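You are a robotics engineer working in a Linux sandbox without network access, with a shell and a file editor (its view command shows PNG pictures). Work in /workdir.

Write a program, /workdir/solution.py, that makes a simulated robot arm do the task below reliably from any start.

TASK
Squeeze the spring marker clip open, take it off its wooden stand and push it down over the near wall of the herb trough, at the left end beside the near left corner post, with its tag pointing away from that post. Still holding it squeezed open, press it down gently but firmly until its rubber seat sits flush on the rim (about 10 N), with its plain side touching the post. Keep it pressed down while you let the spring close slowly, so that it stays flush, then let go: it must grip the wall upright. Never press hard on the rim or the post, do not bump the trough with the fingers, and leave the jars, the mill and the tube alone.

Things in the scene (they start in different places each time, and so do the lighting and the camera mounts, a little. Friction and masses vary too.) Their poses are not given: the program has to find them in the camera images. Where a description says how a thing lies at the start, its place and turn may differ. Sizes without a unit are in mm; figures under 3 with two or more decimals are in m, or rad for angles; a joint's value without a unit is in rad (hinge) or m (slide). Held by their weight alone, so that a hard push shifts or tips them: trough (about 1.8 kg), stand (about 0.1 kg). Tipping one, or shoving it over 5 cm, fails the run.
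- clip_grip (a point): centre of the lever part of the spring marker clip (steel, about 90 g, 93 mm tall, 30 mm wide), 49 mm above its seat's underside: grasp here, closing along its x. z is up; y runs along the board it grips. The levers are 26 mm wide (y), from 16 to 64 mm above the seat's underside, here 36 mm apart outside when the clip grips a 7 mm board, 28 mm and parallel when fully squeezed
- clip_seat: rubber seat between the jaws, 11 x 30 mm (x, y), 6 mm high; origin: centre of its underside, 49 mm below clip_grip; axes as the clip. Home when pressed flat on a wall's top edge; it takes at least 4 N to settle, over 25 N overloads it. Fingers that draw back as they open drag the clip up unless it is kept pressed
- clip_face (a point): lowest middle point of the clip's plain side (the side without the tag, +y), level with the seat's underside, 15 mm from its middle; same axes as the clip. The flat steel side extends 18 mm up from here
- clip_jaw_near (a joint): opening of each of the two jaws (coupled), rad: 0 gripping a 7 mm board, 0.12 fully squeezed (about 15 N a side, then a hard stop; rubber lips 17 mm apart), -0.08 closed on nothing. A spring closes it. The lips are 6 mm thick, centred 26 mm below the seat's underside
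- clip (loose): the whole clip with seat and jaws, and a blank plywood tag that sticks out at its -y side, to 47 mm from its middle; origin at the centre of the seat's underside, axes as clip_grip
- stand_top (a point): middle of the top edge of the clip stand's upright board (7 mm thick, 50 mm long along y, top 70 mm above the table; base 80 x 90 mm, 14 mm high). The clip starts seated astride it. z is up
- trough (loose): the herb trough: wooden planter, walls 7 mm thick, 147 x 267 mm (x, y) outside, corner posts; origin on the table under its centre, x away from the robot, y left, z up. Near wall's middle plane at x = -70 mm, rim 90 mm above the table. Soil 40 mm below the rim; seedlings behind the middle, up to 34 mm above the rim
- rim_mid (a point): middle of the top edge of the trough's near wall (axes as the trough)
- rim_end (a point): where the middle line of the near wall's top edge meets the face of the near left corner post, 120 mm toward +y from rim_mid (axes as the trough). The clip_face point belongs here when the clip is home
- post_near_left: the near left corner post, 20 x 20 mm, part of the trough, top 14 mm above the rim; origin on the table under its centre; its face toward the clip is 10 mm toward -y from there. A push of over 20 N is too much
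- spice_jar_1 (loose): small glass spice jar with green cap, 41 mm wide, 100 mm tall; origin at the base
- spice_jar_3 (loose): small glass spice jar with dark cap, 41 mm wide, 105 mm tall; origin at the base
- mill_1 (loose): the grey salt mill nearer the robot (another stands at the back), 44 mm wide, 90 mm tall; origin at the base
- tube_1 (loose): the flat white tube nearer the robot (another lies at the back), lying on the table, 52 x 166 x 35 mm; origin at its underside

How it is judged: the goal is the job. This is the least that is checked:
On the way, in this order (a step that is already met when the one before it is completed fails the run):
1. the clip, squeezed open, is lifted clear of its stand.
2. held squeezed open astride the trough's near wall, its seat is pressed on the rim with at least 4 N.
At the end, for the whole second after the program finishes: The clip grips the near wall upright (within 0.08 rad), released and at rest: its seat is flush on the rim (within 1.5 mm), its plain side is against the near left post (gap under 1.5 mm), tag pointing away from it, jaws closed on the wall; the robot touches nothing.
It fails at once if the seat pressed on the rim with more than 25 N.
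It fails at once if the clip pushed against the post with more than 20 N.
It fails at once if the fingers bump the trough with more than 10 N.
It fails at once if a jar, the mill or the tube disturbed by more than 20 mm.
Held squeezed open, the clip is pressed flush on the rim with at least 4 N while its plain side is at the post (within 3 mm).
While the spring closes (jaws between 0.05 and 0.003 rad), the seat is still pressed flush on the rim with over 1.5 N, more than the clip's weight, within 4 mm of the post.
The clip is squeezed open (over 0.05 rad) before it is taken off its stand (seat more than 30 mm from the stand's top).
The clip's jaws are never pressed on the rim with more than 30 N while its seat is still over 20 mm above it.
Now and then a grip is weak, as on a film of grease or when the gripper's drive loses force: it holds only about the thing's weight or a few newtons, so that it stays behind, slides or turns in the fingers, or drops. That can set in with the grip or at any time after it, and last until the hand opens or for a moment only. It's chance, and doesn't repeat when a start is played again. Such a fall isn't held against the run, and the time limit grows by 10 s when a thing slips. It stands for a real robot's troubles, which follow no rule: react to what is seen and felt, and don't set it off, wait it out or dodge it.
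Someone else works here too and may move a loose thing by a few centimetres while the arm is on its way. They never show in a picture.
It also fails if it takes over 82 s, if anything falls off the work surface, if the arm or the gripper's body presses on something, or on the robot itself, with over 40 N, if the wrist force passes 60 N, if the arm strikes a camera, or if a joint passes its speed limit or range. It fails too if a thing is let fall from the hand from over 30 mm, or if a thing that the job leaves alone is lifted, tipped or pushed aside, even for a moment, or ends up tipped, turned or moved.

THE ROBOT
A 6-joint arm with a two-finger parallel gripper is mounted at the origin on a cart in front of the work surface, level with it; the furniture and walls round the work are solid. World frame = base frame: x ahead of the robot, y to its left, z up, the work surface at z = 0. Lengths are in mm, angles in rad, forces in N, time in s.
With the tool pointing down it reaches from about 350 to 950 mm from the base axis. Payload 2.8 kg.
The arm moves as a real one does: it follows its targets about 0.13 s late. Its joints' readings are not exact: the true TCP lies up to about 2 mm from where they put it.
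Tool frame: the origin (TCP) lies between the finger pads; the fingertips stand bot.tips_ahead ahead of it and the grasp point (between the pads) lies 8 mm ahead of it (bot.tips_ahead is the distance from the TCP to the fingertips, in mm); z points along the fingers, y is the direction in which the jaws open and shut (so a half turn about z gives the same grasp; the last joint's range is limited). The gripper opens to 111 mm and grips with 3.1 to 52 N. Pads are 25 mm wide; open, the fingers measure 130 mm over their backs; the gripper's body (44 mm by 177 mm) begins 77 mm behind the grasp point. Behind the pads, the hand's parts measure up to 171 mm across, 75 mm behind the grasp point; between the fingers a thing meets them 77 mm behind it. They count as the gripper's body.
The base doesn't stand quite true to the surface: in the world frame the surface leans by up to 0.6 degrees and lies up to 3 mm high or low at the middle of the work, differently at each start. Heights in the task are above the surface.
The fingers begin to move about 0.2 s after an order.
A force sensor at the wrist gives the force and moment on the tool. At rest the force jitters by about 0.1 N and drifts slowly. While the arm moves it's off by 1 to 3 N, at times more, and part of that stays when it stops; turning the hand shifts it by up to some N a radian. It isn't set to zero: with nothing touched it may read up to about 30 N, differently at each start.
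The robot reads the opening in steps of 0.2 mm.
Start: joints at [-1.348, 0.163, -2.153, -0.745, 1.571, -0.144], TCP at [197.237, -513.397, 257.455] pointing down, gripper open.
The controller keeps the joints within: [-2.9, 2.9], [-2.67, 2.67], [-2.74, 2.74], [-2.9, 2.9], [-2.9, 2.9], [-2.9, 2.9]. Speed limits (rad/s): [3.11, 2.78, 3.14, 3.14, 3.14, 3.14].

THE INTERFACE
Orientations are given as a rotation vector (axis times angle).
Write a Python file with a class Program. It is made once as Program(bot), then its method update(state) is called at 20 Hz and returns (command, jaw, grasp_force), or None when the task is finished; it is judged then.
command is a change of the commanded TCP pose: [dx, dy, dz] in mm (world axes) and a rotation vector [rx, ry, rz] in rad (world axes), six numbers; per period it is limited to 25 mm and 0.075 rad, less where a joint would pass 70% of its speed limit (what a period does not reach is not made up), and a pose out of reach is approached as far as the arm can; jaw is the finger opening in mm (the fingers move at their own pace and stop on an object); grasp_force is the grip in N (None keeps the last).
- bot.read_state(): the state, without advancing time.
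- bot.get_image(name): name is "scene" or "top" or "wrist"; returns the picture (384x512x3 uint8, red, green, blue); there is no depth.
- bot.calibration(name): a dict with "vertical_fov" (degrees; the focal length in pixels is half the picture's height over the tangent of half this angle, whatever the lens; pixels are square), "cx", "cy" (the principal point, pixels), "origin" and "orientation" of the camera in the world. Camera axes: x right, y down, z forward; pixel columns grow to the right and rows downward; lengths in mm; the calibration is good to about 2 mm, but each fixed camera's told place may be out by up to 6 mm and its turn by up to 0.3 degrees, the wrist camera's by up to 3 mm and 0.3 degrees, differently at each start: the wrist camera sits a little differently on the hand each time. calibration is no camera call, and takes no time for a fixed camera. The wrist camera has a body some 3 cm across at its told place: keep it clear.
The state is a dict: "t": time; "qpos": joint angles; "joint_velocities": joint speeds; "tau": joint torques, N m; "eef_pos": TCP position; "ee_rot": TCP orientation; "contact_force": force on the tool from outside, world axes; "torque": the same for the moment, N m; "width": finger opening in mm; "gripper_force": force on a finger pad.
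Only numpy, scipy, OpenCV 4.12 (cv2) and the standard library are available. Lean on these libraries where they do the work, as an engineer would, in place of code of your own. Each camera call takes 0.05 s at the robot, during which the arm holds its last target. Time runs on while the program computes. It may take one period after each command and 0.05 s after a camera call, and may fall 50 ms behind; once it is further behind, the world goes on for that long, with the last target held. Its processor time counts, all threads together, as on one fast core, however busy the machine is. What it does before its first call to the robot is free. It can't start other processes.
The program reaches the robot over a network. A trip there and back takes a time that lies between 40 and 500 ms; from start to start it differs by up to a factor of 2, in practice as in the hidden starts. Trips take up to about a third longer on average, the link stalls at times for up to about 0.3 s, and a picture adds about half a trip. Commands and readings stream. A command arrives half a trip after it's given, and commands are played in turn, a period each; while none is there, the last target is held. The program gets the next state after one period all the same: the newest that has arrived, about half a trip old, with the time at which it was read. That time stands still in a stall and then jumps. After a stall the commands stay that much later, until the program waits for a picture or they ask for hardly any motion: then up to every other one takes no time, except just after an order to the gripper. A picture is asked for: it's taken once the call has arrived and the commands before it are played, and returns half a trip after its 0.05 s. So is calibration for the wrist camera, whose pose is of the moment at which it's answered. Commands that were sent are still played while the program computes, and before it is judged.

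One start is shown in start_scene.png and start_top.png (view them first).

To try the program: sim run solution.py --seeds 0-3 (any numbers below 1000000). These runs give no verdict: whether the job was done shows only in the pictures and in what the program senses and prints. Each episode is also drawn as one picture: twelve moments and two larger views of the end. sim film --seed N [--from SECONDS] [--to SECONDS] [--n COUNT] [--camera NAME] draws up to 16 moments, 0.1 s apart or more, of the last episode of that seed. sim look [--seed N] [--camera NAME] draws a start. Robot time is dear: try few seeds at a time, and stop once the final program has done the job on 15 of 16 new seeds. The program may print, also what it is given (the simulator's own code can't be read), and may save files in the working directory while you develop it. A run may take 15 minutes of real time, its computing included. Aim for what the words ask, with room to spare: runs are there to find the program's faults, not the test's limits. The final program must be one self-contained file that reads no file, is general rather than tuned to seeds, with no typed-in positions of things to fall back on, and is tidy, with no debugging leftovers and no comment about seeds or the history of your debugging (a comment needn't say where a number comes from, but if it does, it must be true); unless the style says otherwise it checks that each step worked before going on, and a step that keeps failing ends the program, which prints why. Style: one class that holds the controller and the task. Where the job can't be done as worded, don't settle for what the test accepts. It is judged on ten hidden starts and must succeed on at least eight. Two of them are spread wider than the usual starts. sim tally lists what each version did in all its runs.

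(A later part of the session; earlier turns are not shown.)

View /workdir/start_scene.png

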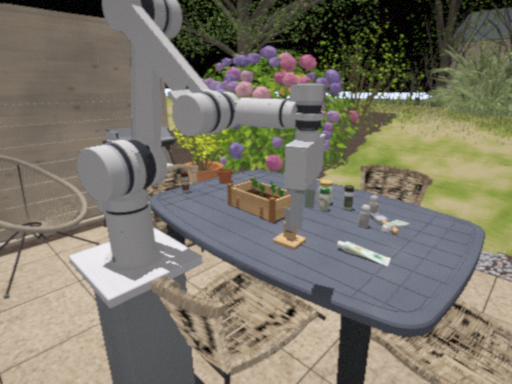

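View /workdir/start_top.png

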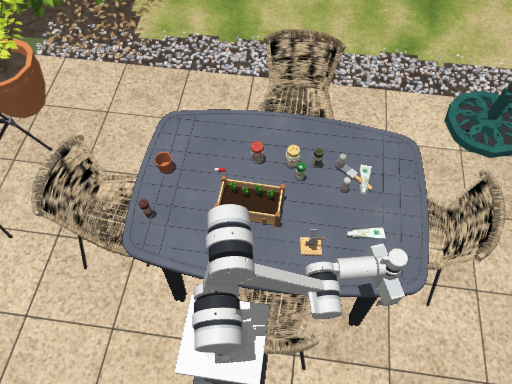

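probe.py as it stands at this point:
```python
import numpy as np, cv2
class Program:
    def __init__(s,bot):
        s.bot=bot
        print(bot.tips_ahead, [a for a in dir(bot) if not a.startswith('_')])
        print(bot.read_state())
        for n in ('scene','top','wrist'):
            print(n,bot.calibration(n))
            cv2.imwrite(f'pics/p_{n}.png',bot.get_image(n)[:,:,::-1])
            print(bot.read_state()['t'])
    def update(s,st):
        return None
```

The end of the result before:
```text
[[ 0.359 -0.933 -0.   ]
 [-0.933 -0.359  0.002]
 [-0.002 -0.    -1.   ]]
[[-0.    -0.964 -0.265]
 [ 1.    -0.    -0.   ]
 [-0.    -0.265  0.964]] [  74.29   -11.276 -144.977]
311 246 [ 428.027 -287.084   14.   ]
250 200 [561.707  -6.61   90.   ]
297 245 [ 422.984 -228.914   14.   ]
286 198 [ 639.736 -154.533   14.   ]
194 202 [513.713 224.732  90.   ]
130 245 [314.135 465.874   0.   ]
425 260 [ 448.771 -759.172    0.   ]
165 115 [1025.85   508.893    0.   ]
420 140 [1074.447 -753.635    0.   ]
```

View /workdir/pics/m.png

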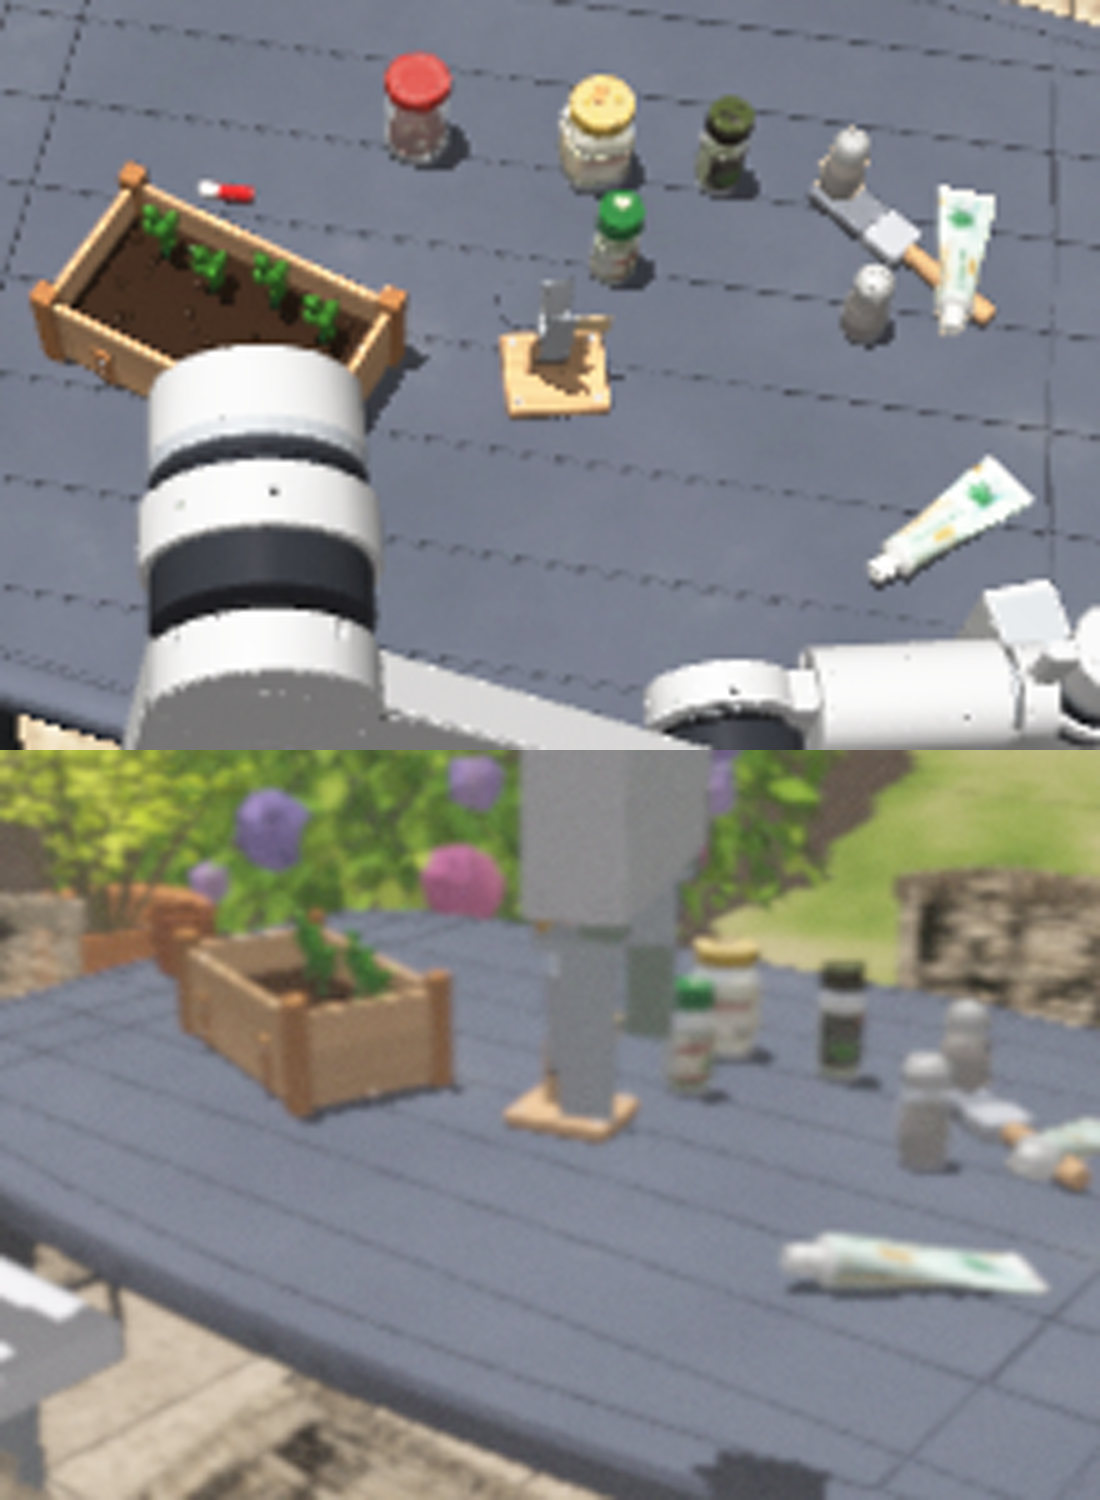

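```bash
cd /workdir; mkdir -p data; cat > probe.py <<'E'
import numpy as np, cv2, pickle
from scipy.spatial.transform import Rotation as R
def down(yaw): return R.from_euler('z',yaw)*R.from_euler('x',np.pi)
class Program:
    def __init__(s,bot):
        s.bot=bot; s.st=bot.read_state(); s.p=s.st['eef_pos'].copy(); s.R=R.from_rotvec(s.st['ee_rot']); s.jaw=111; s.f=30
        s.g=s.task(); s.rec=[]; s.log=[]
    def update(s,st):
        s.st=st; s.log.append((st,s.p.copy(),s.jaw))
        c=next(s.g,None)
        if c is None:
            pickle.dump((s.rec,s.log),open('data/a.pkl','wb')); return None
        return c,s.jaw,s.f
    def move(s,p,Rr,v=250):
        d=np.array(p)-s.p; r=(Rr*s.R.inv()).as_rotvec()
        n=int(max(np.linalg.norm(d)/v,np.linalg.norm(r)/0.8,.3)*1.5*20)
        u=np.linspace(0,1,n+1);u=3*u*u-2*u**3
        for k in np.diff(u):
            s.p=s.p+k*d; s.R=R.from_rotvec(k*r)*s.R
            yield np.r_[k*d,k*r]
        for i in range(10): yield np.zeros(6)
    def snap(s,n='wrist'):
        im=s.bot.get_image(n); c=s.bot.calibration(n); st=s.bot.read_state()
        print(len(s.rec),st['t'],st['eef_pos']-s.p,st['qpos'],st['contact_force'])
        s.rec.append((n,im,c,st))
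    def task(s):
        s.snap('top')
        for p,y in [((640,-170,260),-1.57),((640,-140,200),-1.57),((640,-120,160),-1.57),((640,-170,160),-1.57),((600,-170,170),-.7),((610,-170,170),0),((640,-190,170),1.57),((640,-160,170),1.57),
                    ((560,60,260),1.2),((540,150,200),1.2),((560,60,260),-.4),((560,130,300),-1.95),((550,180,230),-1.95),((540,200,180),-1.95)]:
            yield from s.move(p,down(y)); s.snap()
        s.snap('top');s.snap('scene')
E
sim run probe.py --seeds 0; python3 -c "
import pickle,cv2,numpy as np
rec,log=pickle.load(open('data/a.pkl','rb'))
ims=[r[1][:,:,::-1] for r in rec[1:]]
cv2.imwrite('pics/m.png',np.vstack([np.hstack(ims[i:i+4]) for i in range(0,16,4)]))
"
```

View /workdir/pics/m.png

```text
seed 0: ran (31.68 s)
  peaks (forces smoothed over 0.04 s; joint_speed as a share of its limit): {'wrist_N': 1.62, 'joint_speed': 0.27}
  printed:
    0 0.1 [-0.0070648   0.01263143 -0.00878961] [-1.34840442  0.16305996 -2.15383391 -0.74449168  1.57075883 -0.14438508] [ 2.85977992  5.1661544  -8.79035001]
    1 4.1333 [ 0.02987734 -0.56182332  0.9813549 ] [-0.3796548   0.38669183 -1.82346351 -0.64031351  1.56909784  1.19060913] [ 3.27767255  4.81787322 -8.98231222]
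    2 5.2667 [ 0.00224573 -0.31640922 -0.99044665] [-0.3363494   0.47666393 -1.90766211 -0.81118542  1.56907955  1.2335584 ] [ 3.3534084   4.78808217 -8.89660117]
    3 6.3917 [ 0.27122764 -0.44633312  1.08951892] [-0.30716025  0.54499632 -1.94879145 -0.92413728  1.56910043  1.26282275] [ 3.40577884  5.02530525 -9.00086531]
    4 7.525 [-0.10898042 -0.61339729  0.07003351] [-0.37980222  0.56385326 -1.91386313 -0.90658687  1.56908646  1.19061281] [ 3.35518267  5.26235537 -9.16697434]
    5 9.825 [ 0.11358474 -0.41588791  0.50576685] [-0.40360032  0.48131794 -2.0294438  -0.94092757  1.56995212  0.29637707] [ 2.13982882  5.00682946 -9.13293504]
    6 11.8167 [ 0.04644023 -0.50791599  0.78261029] [-0.39804206  0.49611149 -2.0005759  -0.92789607  1.57147641 -0.39773434] [ 1.06201067  4.42577511 -9.06320919]
    7 15.3917 [ 0.11146337 -0.35887556  0.60236124] [-0.40830689  0.55192558 -1.88998133 -0.87074802  1.57225145 -1.97838722] [ 1.38409821  2.08278569 -8.84132078]
    8 16.5667 [ 0.0171778  -0.51272645  0.31935221] [-0.36642739  0.53938433 -1.91538421 -0.88310734  1.57225256 -1.93621829] [ 1.52790553  2.37375152 -8.87112401]
    9 18.75 [ 0.14011065 -0.34062414  1.42612653] [-0.03540941  0.18331889 -2.11376166 -0.72871922  1.57226224 -1.23538559] [ 1.11714176  2.29444557 -8.89574831]
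    10 20.0833 [ 0.0699713  -0.31154867  0.39030948] [ 0.12812468  0.3070001  -2.19324572 -0.92982316  1.57227306 -1.07186087] [ 0.9268094   2.8024421  -8.68550234]
    11 23.7667 [ 0.02684009 -0.36747673  0.46584754] [-0.03452624  0.18506937 -2.11405787 -0.72944165  1.56980404  0.36539671] [ 1.30352459  5.13448623 -8.86992062]
    12 27.4333 [ 0.10533985 -0.40021834  0.59008599] [ 0.08966219  0.14354651 -2.01921793 -0.59109043  1.56979189  2.03984108] [ 4.20539685  4.79567173 -9.04703437]
    13 28.8333 [ 0.15282492 -0.47292779  0.7209736 ] [ 0.17888812  0.27463999 -2.10722522 -0.81021456  1.56906043  2.12887396] [ 4.15722125  5.08341562 -9.03139794]
    14 29.9583 [ 0.06428257 -0.77701212 -0.84762895] [ 0.21613134  0.38330672 -2.16457628 -0.97368062  1.56905715  2.166607  ] [ 3.8543252   4.89848078 -9.11832765]
    15 30.075 [ 0.17609229 -0.76133503 -0.34727976] [ 0.2161085   0.38243819 -2.16454252 -0.97363968  1.56907763  2.16657168] [ 3.99124516  4.65338223 -8.93529003]
    16 30.3583 [ 0.40336316 -0.70715888  0.77698843] [ 0.2161096   0.38047493 -2.16454897 -0.97367171  1.56909433  2.16659831] [ 3.78622982  4.73154715 -8.97298483]
seed 0 drawn, picture: /workdir/pics/film_2_0.png
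1 run
```

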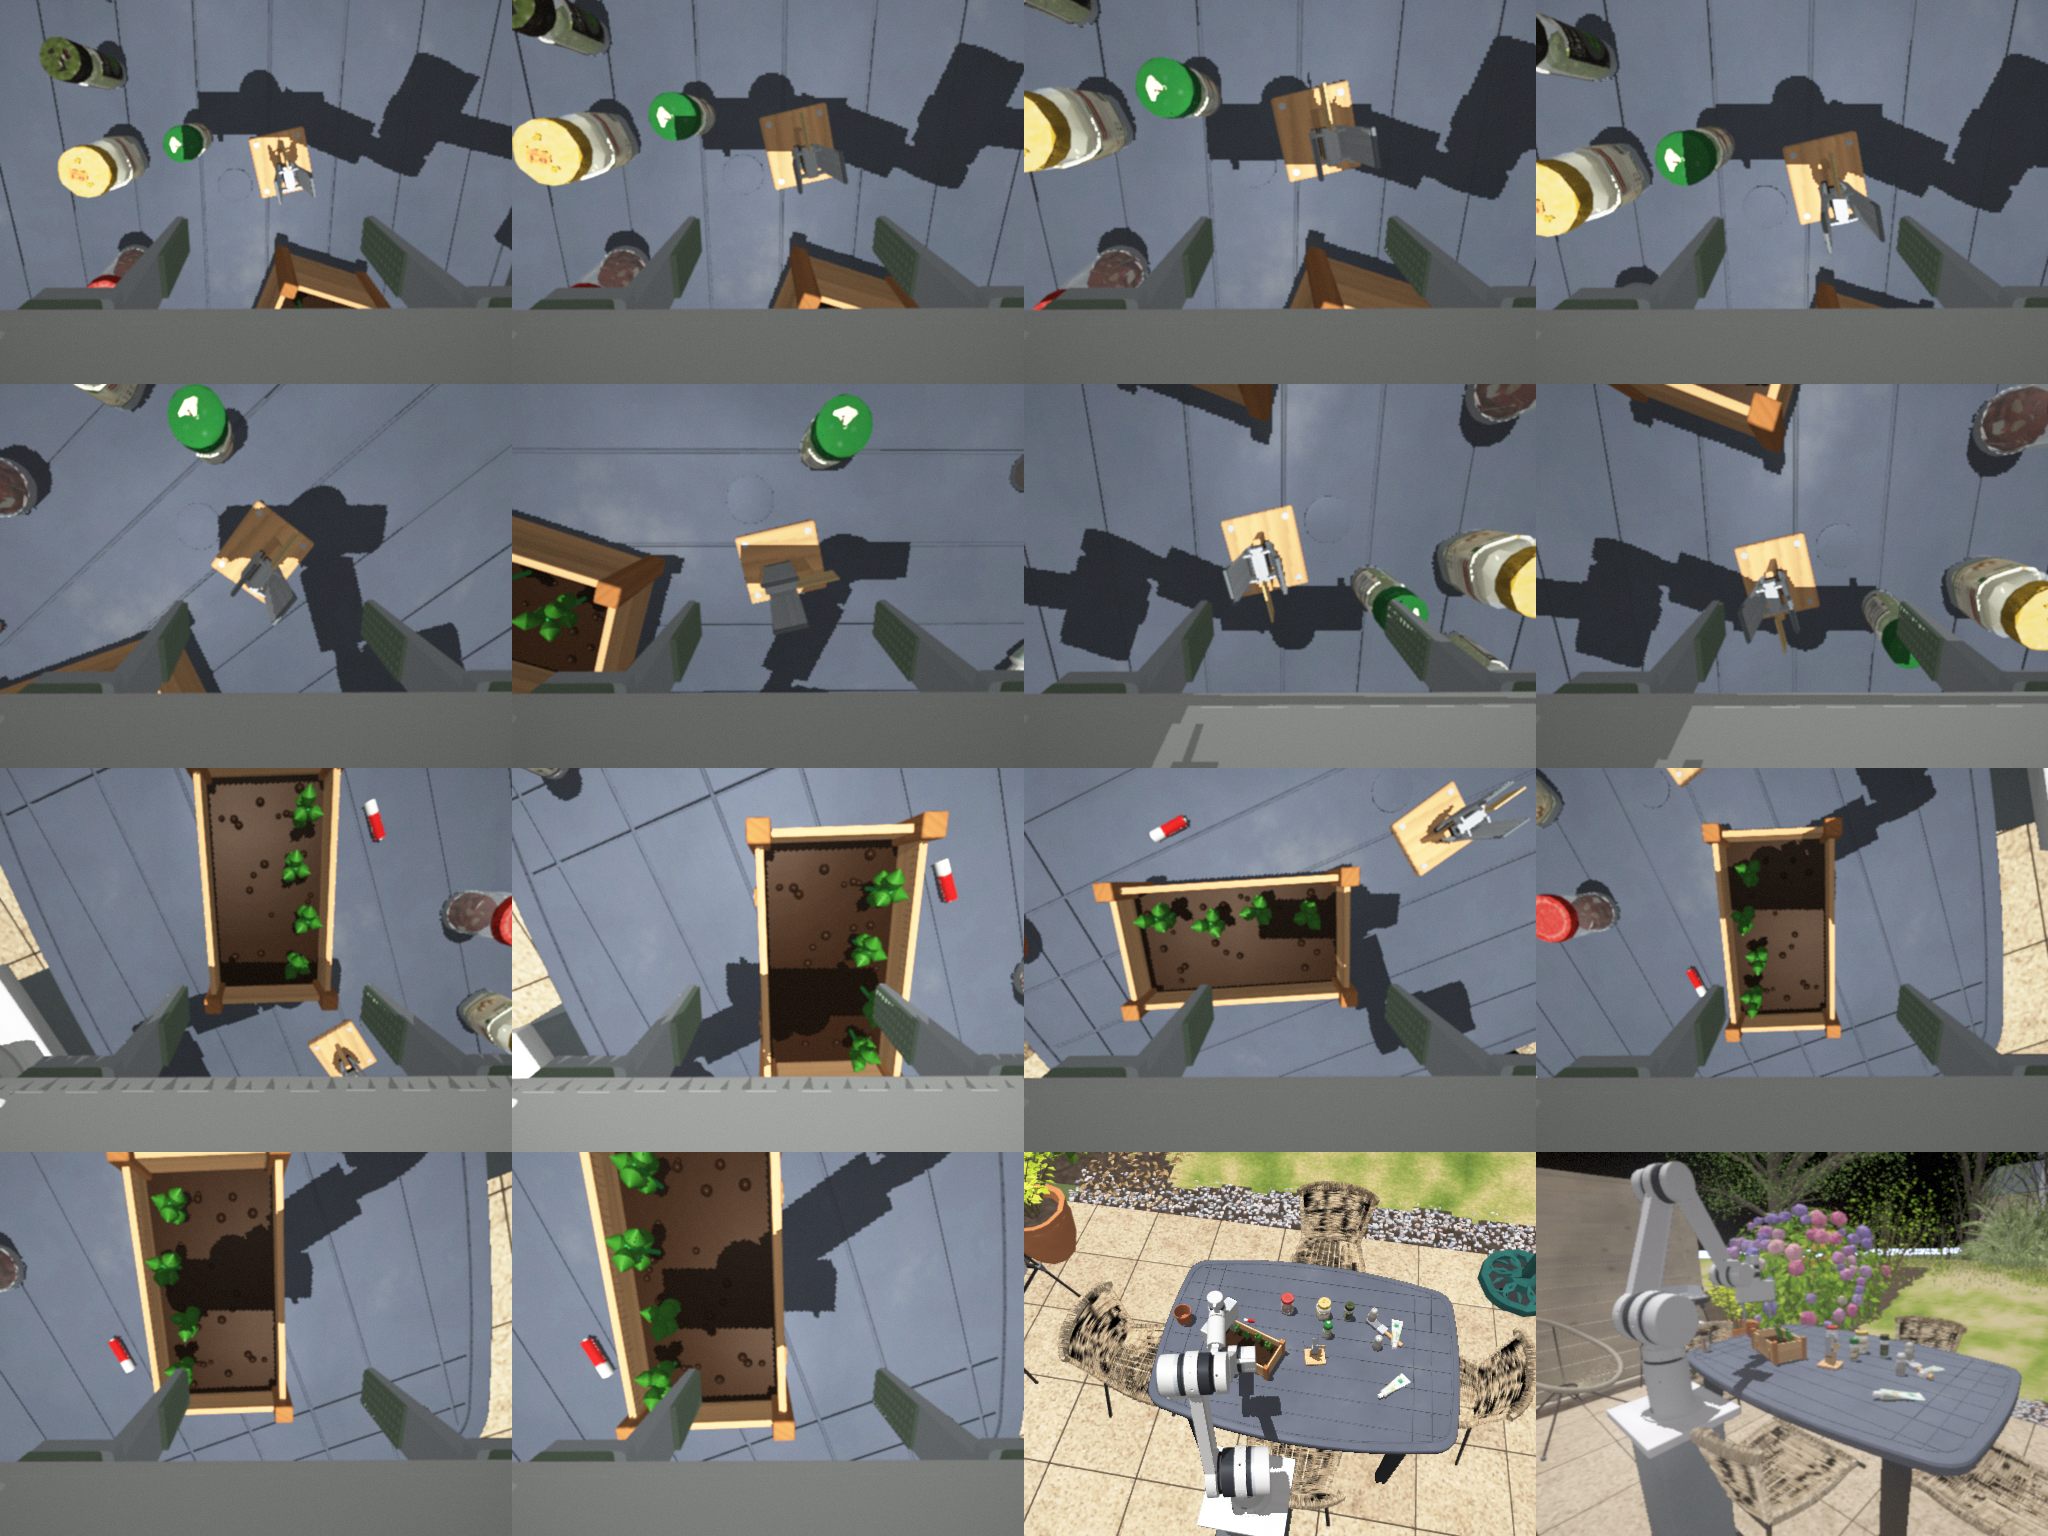

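```bash
cd /workdir; cat > plot.py <<'E'
import cv2,numpy as np
def plot(t,series,path,W=1500,H=200):
    out=[]
    for name,Y in series:
        Y=np.asarray(Y,float).reshape(len(t),-1); im=np.full((H,W,3),255,np.uint8)
        lo,hi=Y.min(),Y.max()+1e-6
        X=60+(np.array(t)-t[0])/(t[-1]-t[0])*(W-70)
        for s in np.arange(np.ceil(t[0]),t[-1]):
            x=int(60+(s-t[0])/(t[-1]-t[0])*(W-70)); cv2.line(im,(x,0),(x,H),(225,)*3); cv2.putText(im,'%d'%s,(x,H-2),0,.35,(0,0,0))
        for v in np.linspace(lo,hi,5):
            y=int(H-15-(v-lo)/(hi-lo)*(H-30)); cv2.line(im,(60,y),(W,y),(225,)*3); cv2.putText(im,'%.2f'%v,(0,y+4),0,.4,(0,0,0))
        for k in range(Y.shape[1]):
            cv2.polylines(im,[np.c_[X,H-15-(Y[:,k]-lo)/(hi-lo)*(H-30)].astype(np.int32)],False,[(0,0,255),(0,160,0),(255,0,0),(0,0,0)][k%4],1,cv2.LINE_AA)
        cv2.putText(im,name,(70,12),0,.5,(0,0,0)); out.append(im)
    cv2.imwrite(path,np.vstack(out))
E
python3 -c "
import pickle,cv2,numpy as np
from plot import plot
from scipy.spatial.transform import Rotation as R
np.set_printoptions(precision=3,suppress=True)
rec,log=pickle.load(open('data/a.pkl','rb'))
cr=[(1,280,165),(3,300,140),(4,300,190),(5,262,185),(6,275,190),(7,240,180)]
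ims=[cv2.resize(rec[i][1][v-70:v+70,u-70:u+70,::-1],None,fx=4.5,fy=4.5,interpolation=cv2.INTER_CUBIC) for i,u,v in cr]
cv2.imwrite('pics/m.png',np.vstack([np.hstack(ims[i:i+3]) for i in (0,3)]))
t=[l[0]['t'] for l in log]
plot(t,[('err',np.clip([l[0]['eef_pos']-l[1] for l in log],-4,4)),('F',[l[0]['contact_force']-log[0][0]['contact_force'] for l in log])],'pics/p.png',H=350)
for n,im,c,st in rec[1:15]:
  Rt=R.from_rotvec(st['ee_rot']);print(Rt.inv().apply(c['origin']-st['eef_pos']),(Rt.inv()*R.from_rotvec(c['orientation'])).as_rotvec())
"
```

View /workdir/pics/m.png

View /workdir/pics/p.png

```text
[  74.311  -11.268 -145.003] [-0.21  -0.21   1.561]
[  74.296  -11.281 -145.035] [-0.21  -0.21   1.561]
[  74.301  -11.261 -144.97 ] [-0.21  -0.21   1.561]
[  74.305  -11.262 -144.988] [-0.21  -0.21   1.561]
[  74.297  -11.265 -144.984] [-0.21  -0.21   1.561]
[  74.297  -11.289 -144.992] [-0.21  -0.21   1.561]
[  74.293  -11.276 -144.99 ] [-0.21  -0.21   1.561]
[  74.298  -11.269 -144.997] [-0.21  -0.21   1.561]
[  74.3    -11.268 -145.031] [-0.21  -0.21   1.561]
[  74.304  -11.27  -144.99 ] [-0.21  -0.21   1.561]
[  74.303  -11.249 -144.99 ] [-0.21  -0.21   1.561]
[  74.293  -11.254 -144.998] [-0.21  -0.21   1.561]
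[  74.288  -11.268 -144.999] [-0.21  -0.21   1.561]
[  74.296  -11.269 -144.994] [-0.21  -0.21   1.561]
```

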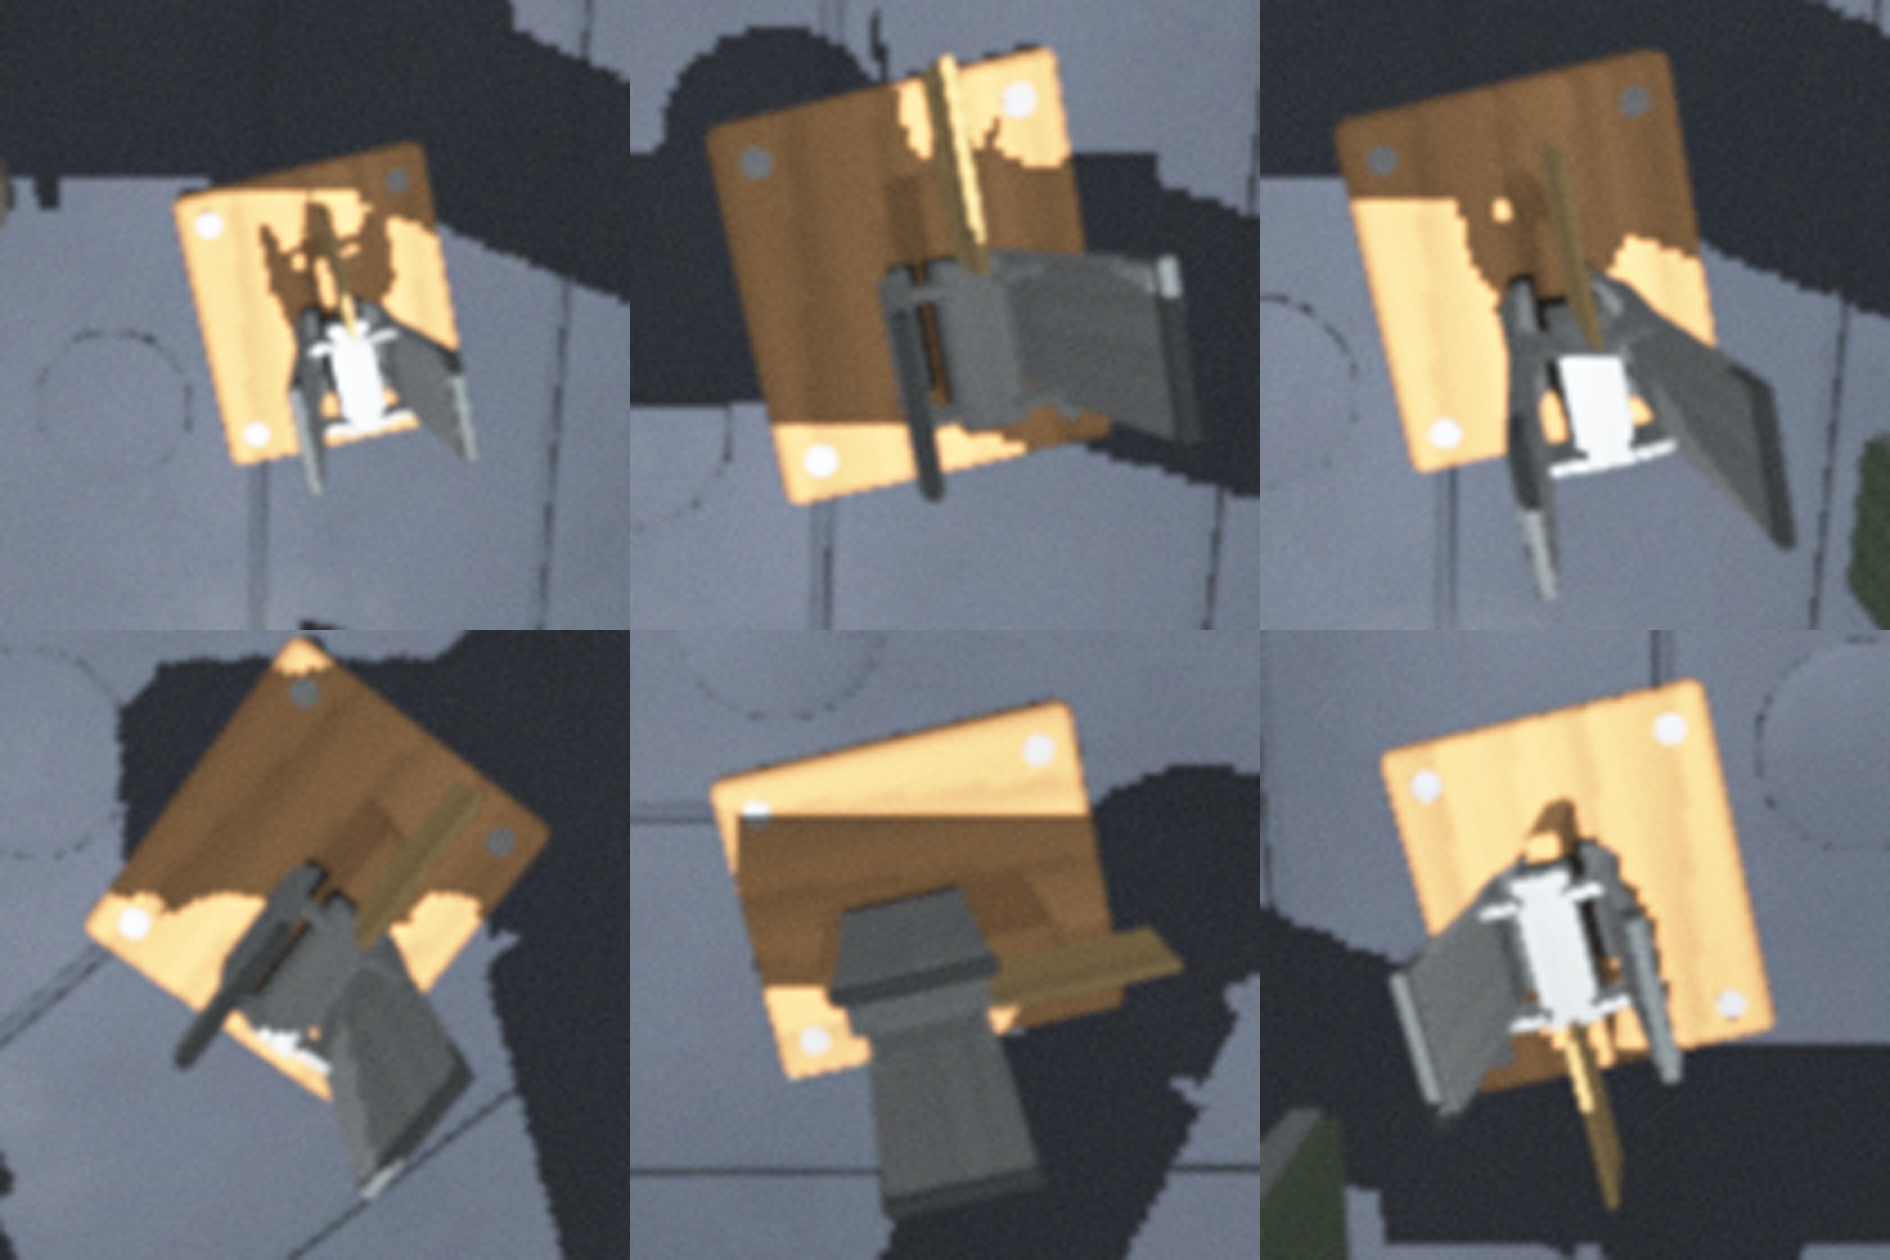

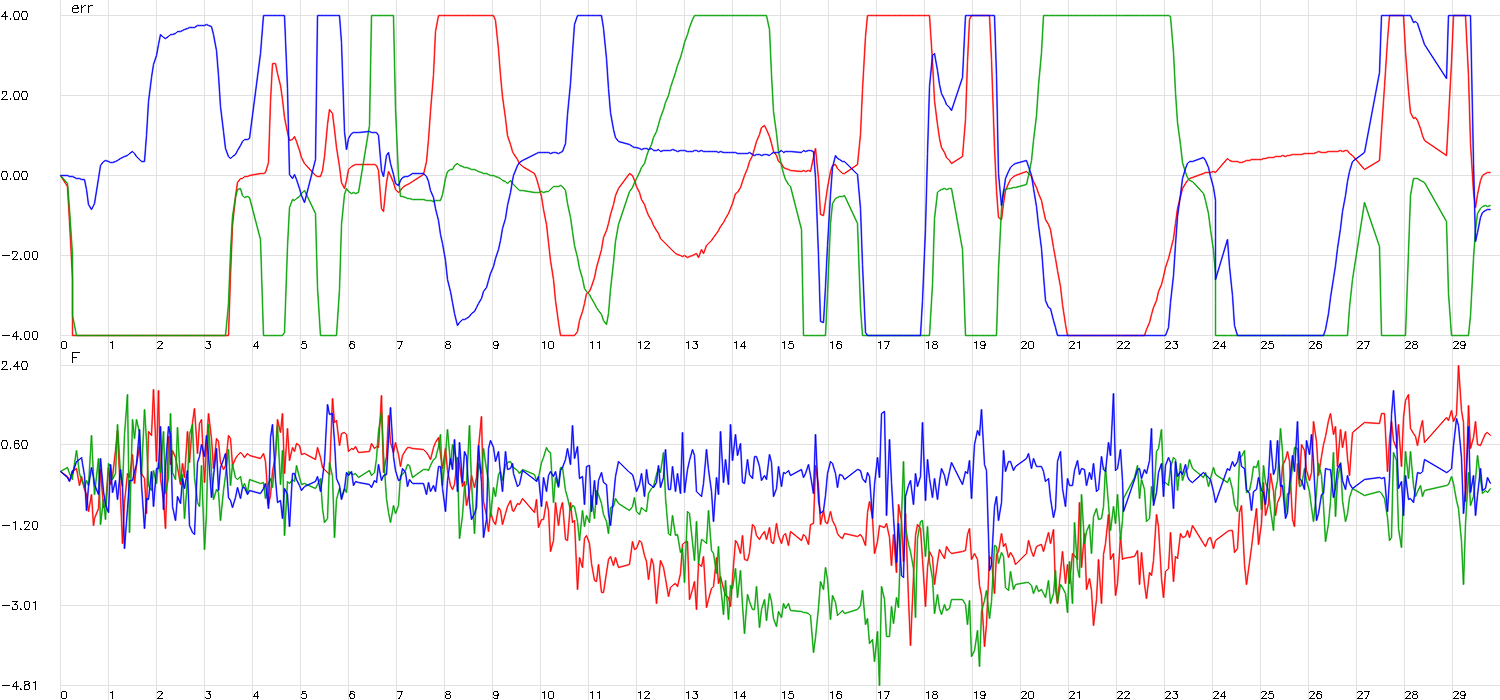

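```bash
cd /workdir; cat > vis.py <<'E'
import numpy as np, cv2, itertools
from scipy.spatial.transform import Rotation as Rot
from scipy.optimize import least_squares
from scipy.ndimage import map_coordinates, gaussian_filter1d
def box(x,y,z): return np.array([x,y,z],float).T   # rows lo, hi
TROUGH=[box((-73.5,73.5),(-133.5,133.5),(0,90))]+[box((x-10,x+10),(y-10,y+10),(0,104)) for x in(-70,70) for y in(-130,130)]
STAND=[box((-40,40),(-45,45),(0,14))]
CLIP=[box((-21,21),(-17,17),(40,136)),box((-3,3),(-49,0),(70,110))]
def rz(a): return Rot.from_rotvec([0,0,a]).as_matrix()
class View:
    def __init__(s,im,c,st):
        s.im=im; s.f=192/np.tan(np.radians(c['vertical_fov']/2)); s.c=np.array([c['cx'],c['cy']])
        s.o=c['origin']; s.R=Rot.from_rotvec(c['orientation']).as_matrix(); s.Rt=Rot.from_rotvec(st['ee_rot']).as_matrix(); s.p=st['eef_pos']
        f=im.astype(np.float32); s.wood=f[...,0]-.85*f[...,2]
    def cam(s,k): return s.o+s.Rt@k[:3], s.R@Rot.from_rotvec(k[3:6]).as_matrix()
    def proj(s,P,k):
        o,R=s.cam(k); q=(P-o)@R; n=q[:,:2]/q[:,2:]
        return s.c+s.f*(1+k[7])*n*(1+k[6]*(n**2).sum(1,keepdims=True))
def world(P,pose): return P@rz(pose[3]).T+pose[:3]
def hits(o,P,b):
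    d=P-o; t=(b[:,None,:]-o)/np.where(abs(d)<1e-9,1e-9,d)
    return t.min(0).max(1)<t.max(0).min(1)
def outline(v,pose,k,boxes,occ,step=4):
    o=(v.cam(k)[0]-pose[:3])@rz(pose[3]); P=[];T=[];N=[]
    for b in boxes:
        for a in range(3):
            i,j=(a+1)%3,(a+2)%3
            for si,sj in itertools.product((0,1),repeat=2):
                if ((o[i]-b[si,i])*(2*si-1)>0)==((o[j]-b[sj,j])*(2*sj-1)>0): continue
                L=b[1,a]-b[0,a]; n=max(int((L-6)/step)+1,2)
                p=np.zeros((n,3)); p[:,a]=np.linspace(b[0,a]+3,b[1,a]-3,n); p[:,i]=b[si,i]; p[:,j]=b[sj,j]
                t=np.eye(3)[a]; m=np.cross(t,p[0]-o); m/=np.linalg.norm(m); m*=np.sign(m@(p[0]-b.mean(0)))
                P.append(p);T.append(np.tile(t,(n,1)));N.append(np.tile(m,(n,1)))
    P,T,N=map(np.vstack,(P,T,N)); ok=np.ones(len(P),bool)
    for b in boxes: ok&=~hits(o,P+.3*N,b)&~hits(o,P+3*N,b)
    for b in occ: ok&=~hits(o,P,b)
    return P[ok],T[ok],N[ok]
def measure(v,pose,k,boxes,occ,reach):
    P,T,N=outline(v,pose,k,boxes,occ)
    u=v.proj(world(P,pose),k); t=v.proj(world(P+T,pose),k)-u; t/=np.linalg.norm(t,axis=1,keepdims=True)
    n=t[:,::-1]*[1,-1]; n*=np.sign(((v.proj(world(P+N,pose),k)-u)*n).sum(1))[:,None]
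    ok=(u[:,0]>5)&(u[:,0]<506)&(u[:,1]>5)&(u[:,1]<300); P,u,t,n=P[ok],u[ok],t[ok],n[ok]
    s=np.arange(-reach-2,reach+2.01,.25)
    g=0
    for a in(-1,0,1):
        q=u[:,None]+s[None,:,None]*n[:,None]+a*t[:,None]
        g=g+map_coordinates(v.wood,[q[...,1],q[...,0]],order=1,mode='nearest')/3
    d=-gaussian_filter1d(g,2.5,axis=1,order=1)*4
    out=np.roll(g,-8,1)
    i=np.argmax((d*(out<25))[:,8:-8],1)+8; r=np.arange(len(i))
    a,b,c=d[r,i-1],d[r,i],d[r,i+1]; ok=(b>6)&(b>=a)&(b>=c)
    off=s[i]+.125*(a-c)/np.minimum(a-2*b+c,-1e-6)
    return P[ok],(u+off[:,None]*n)[ok],n[ok],len(ok)
def draw(v,pose,k,boxes,m,S=3):
    im=cv2.resize(v.im[:,:,::-1],None,fx=S,fy=S,interpolation=cv2.INTER_CUBIC)
    for u in v.proj(world(outline(v,pose,k,boxes,[])[0],pose),k): cv2.circle(im,tuple(((u+.5)*S).astype(int)),1,(0,255,0),-1)
    for u in m[1]: cv2.circle(im,tuple(((u+.5)*S).astype(int)),1,(255,0,255),-1)
    return im
E
cat > b.py <<'E'
from vis import *
import pickle
np.set_printoptions(precision=3,suppress=True,linewidth=150)
rec,log=pickle.load(open('data/a.pkl','rb'))
V=[View(*r[1:]) for r in rec[1:15]]
def back(v,u,z):
    d=v.R@np.r_[(np.array(u)-v.c)/v.f,1];return v.o+d*(z-v.o[2])/d[2]
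a=back(V[0],(280,163),14);S=np.r_[a[:2],0,.2]
a,b=back(V[11],(174,64),104),back(V[11],(297,263),104);print(a,b)
T=np.r_[(a+b)[:2]/2,0,np.arctan2(*(b-a)[1::-1])-np.arctan2(130,-70)];print(S,T)
k=np.zeros(8)
def res(v,pose,k,m): return ((v.proj(world(m[0],pose),k)-m[1])*m[2]).sum(1)
M=lambda i:(STAND,CLIP) if i<8 else (TROUGH,[])
PP=[]
for i,v in enumerate(V):
    p=(S if i<8 else T).copy()
    for reach in(12,6,3,2):
        m=measure(v,p,k,*M(i),reach); p=least_squares(lambda p:res(v,p,k,m),p,loss='soft_l1',f_scale=.5).x
    print(i,p,len(m[0]),m[3],np.std(res(v,p,k,m))); PP.append(p)
ms=[measure(v,PP[i],k,*M(i),3) for i,v in enumerate(V)]
for free in ([0,1,2,3,4,5],[0,1,2,3,4,5,6],[0,1,2,3,4,5,6,7]):
    def f(x):
        k=np.zeros(8);k[free]=x[8:]
        return np.concatenate([res(v,x[:4] if i<8 else x[4:8],k,ms[i]) for i,v in enumerate(V)]+[k[:3]/3,k[3:6]/.005])
    r=least_squares(f,np.r_[PP[0],PP[11],np.zeros(len(free))],loss='soft_l1',f_scale=.5,x_scale='jac');print(r.x,r.cost,np.std(r.fun))
    k=np.zeros(8);k[free]=r.x[8:]
    if len(free)==7:
      for i,v in enumerate(V):
        p=least_squares(lambda p:res(v,p,k,ms[i]),PP[i],loss='soft_l1',f_scale=.5);print(i,p.x,np.std(p.fun))
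cv2.imwrite('pics/m.png',np.vstack([np.hstack([draw(V[i],r.x[:4] if i<8 else r.x[4:8],k,M(i)[0],ms[i],2) for i in ii]) for ii in((3,9),(10,13))]))
E
python3 b.py
```

View /workdir/pics/m.png

```text
[610.295 -27.746 104.   ] [564.082 269.344 104.   ]
[ 614.808 -172.91     0.       0.2  ] [587.188 120.799   0.     -0.34 ]
0 [ 612.723 -172.261    2.993    0.228] 64 65 0.3506030497473454
1 [ 612.113 -172.744    2.398    0.228] 58 58 0.3052526845419927
2 [ 611.988 -173.096    2.786    0.23 ] 51 51 0.11384545064577543
3 [ 611.927 -172.542    1.851    0.225] 65 65 0.2755544330802456
4 [ 610.927 -174.646    3.188    0.231] 59 59 0.20734939607875566
5 [ 609.787 -175.911    1.637    0.226] 64 64 0.24882997500517956
6 [ 613.73  -177.628    2.644    0.23 ] 63 63 0.30520546817752026
7 [ 613.868 -178.472    1.369    0.235] 65 65 0.29810489538892604
8 [586.337 116.119   7.664  -0.339] 195 196 0.4863316694545877
9 [586.103 115.48    6.819  -0.344] 185 207 0.7769174787410597
10 [584.541 117.778   8.111  -0.338] 267 278 0.5555695204713096
11 [586.42  119.874   8.01   -0.339] 278 282 0.5808806838899814
12 [585.493 119.51    7.444  -0.341] 186 213 0.5930685367930345
13 [585.52  120.249   7.184  -0.344] 156 179 0.6252865215289202
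[ 612.957 -175.291    2.711    0.236  586.146  117.845    6.597   -0.334    0.79    -2.791    0.302    0.004    0.007   -0.005] 210.63769914816686 0.6283222566111482
[ 612.949 -175.271    2.895    0.236  586.165  117.858    6.921   -0.334    0.918   -2.807    0.33     0.003    0.007   -0.005   -0.005] 209.81489249156166 0.6261357490921924
0 [ 613.081 -174.797    2.754    0.234] 0.354240733398183
1 [ 612.985 -175.092    2.352    0.234] 0.3103047371870798
2 [ 613.178 -175.303    2.853    0.236] 0.0998088365528944
3 [ 612.784 -174.743    1.586    0.231] 0.2764740356560254
4 [ 613.003 -175.338    2.785    0.237] 0.2058930803145204
5 [ 611.862 -175.144    1.152    0.232] 0.2573893637028047
6 [ 612.847 -175.76     2.083    0.236] 0.2998725116983076
7 [ 613.188 -176.623    0.624    0.241] 0.2866347279283702
8 [586.206 118.735   7.693  -0.333] 0.5442298053397351
9 [586.034 117.944   7.381  -0.338] 0.8679951596453618
10 [586.381 117.646   7.376  -0.333] 0.5392224268569648
11 [586.067 117.643   7.399  -0.332] 0.6021358263608384
12 [585.89  117.461   6.861  -0.334] 0.556858044510356
13 [586.389 118.311   6.602  -0.336] 0.6546075069398669
[ 612.949 -175.269    2.819    0.236  586.166  117.858    6.843   -0.334    0.942   -2.804    0.33     0.003    0.007   -0.005   -0.004    0.   ] 209.8120919695307 0.6261101824937977
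```

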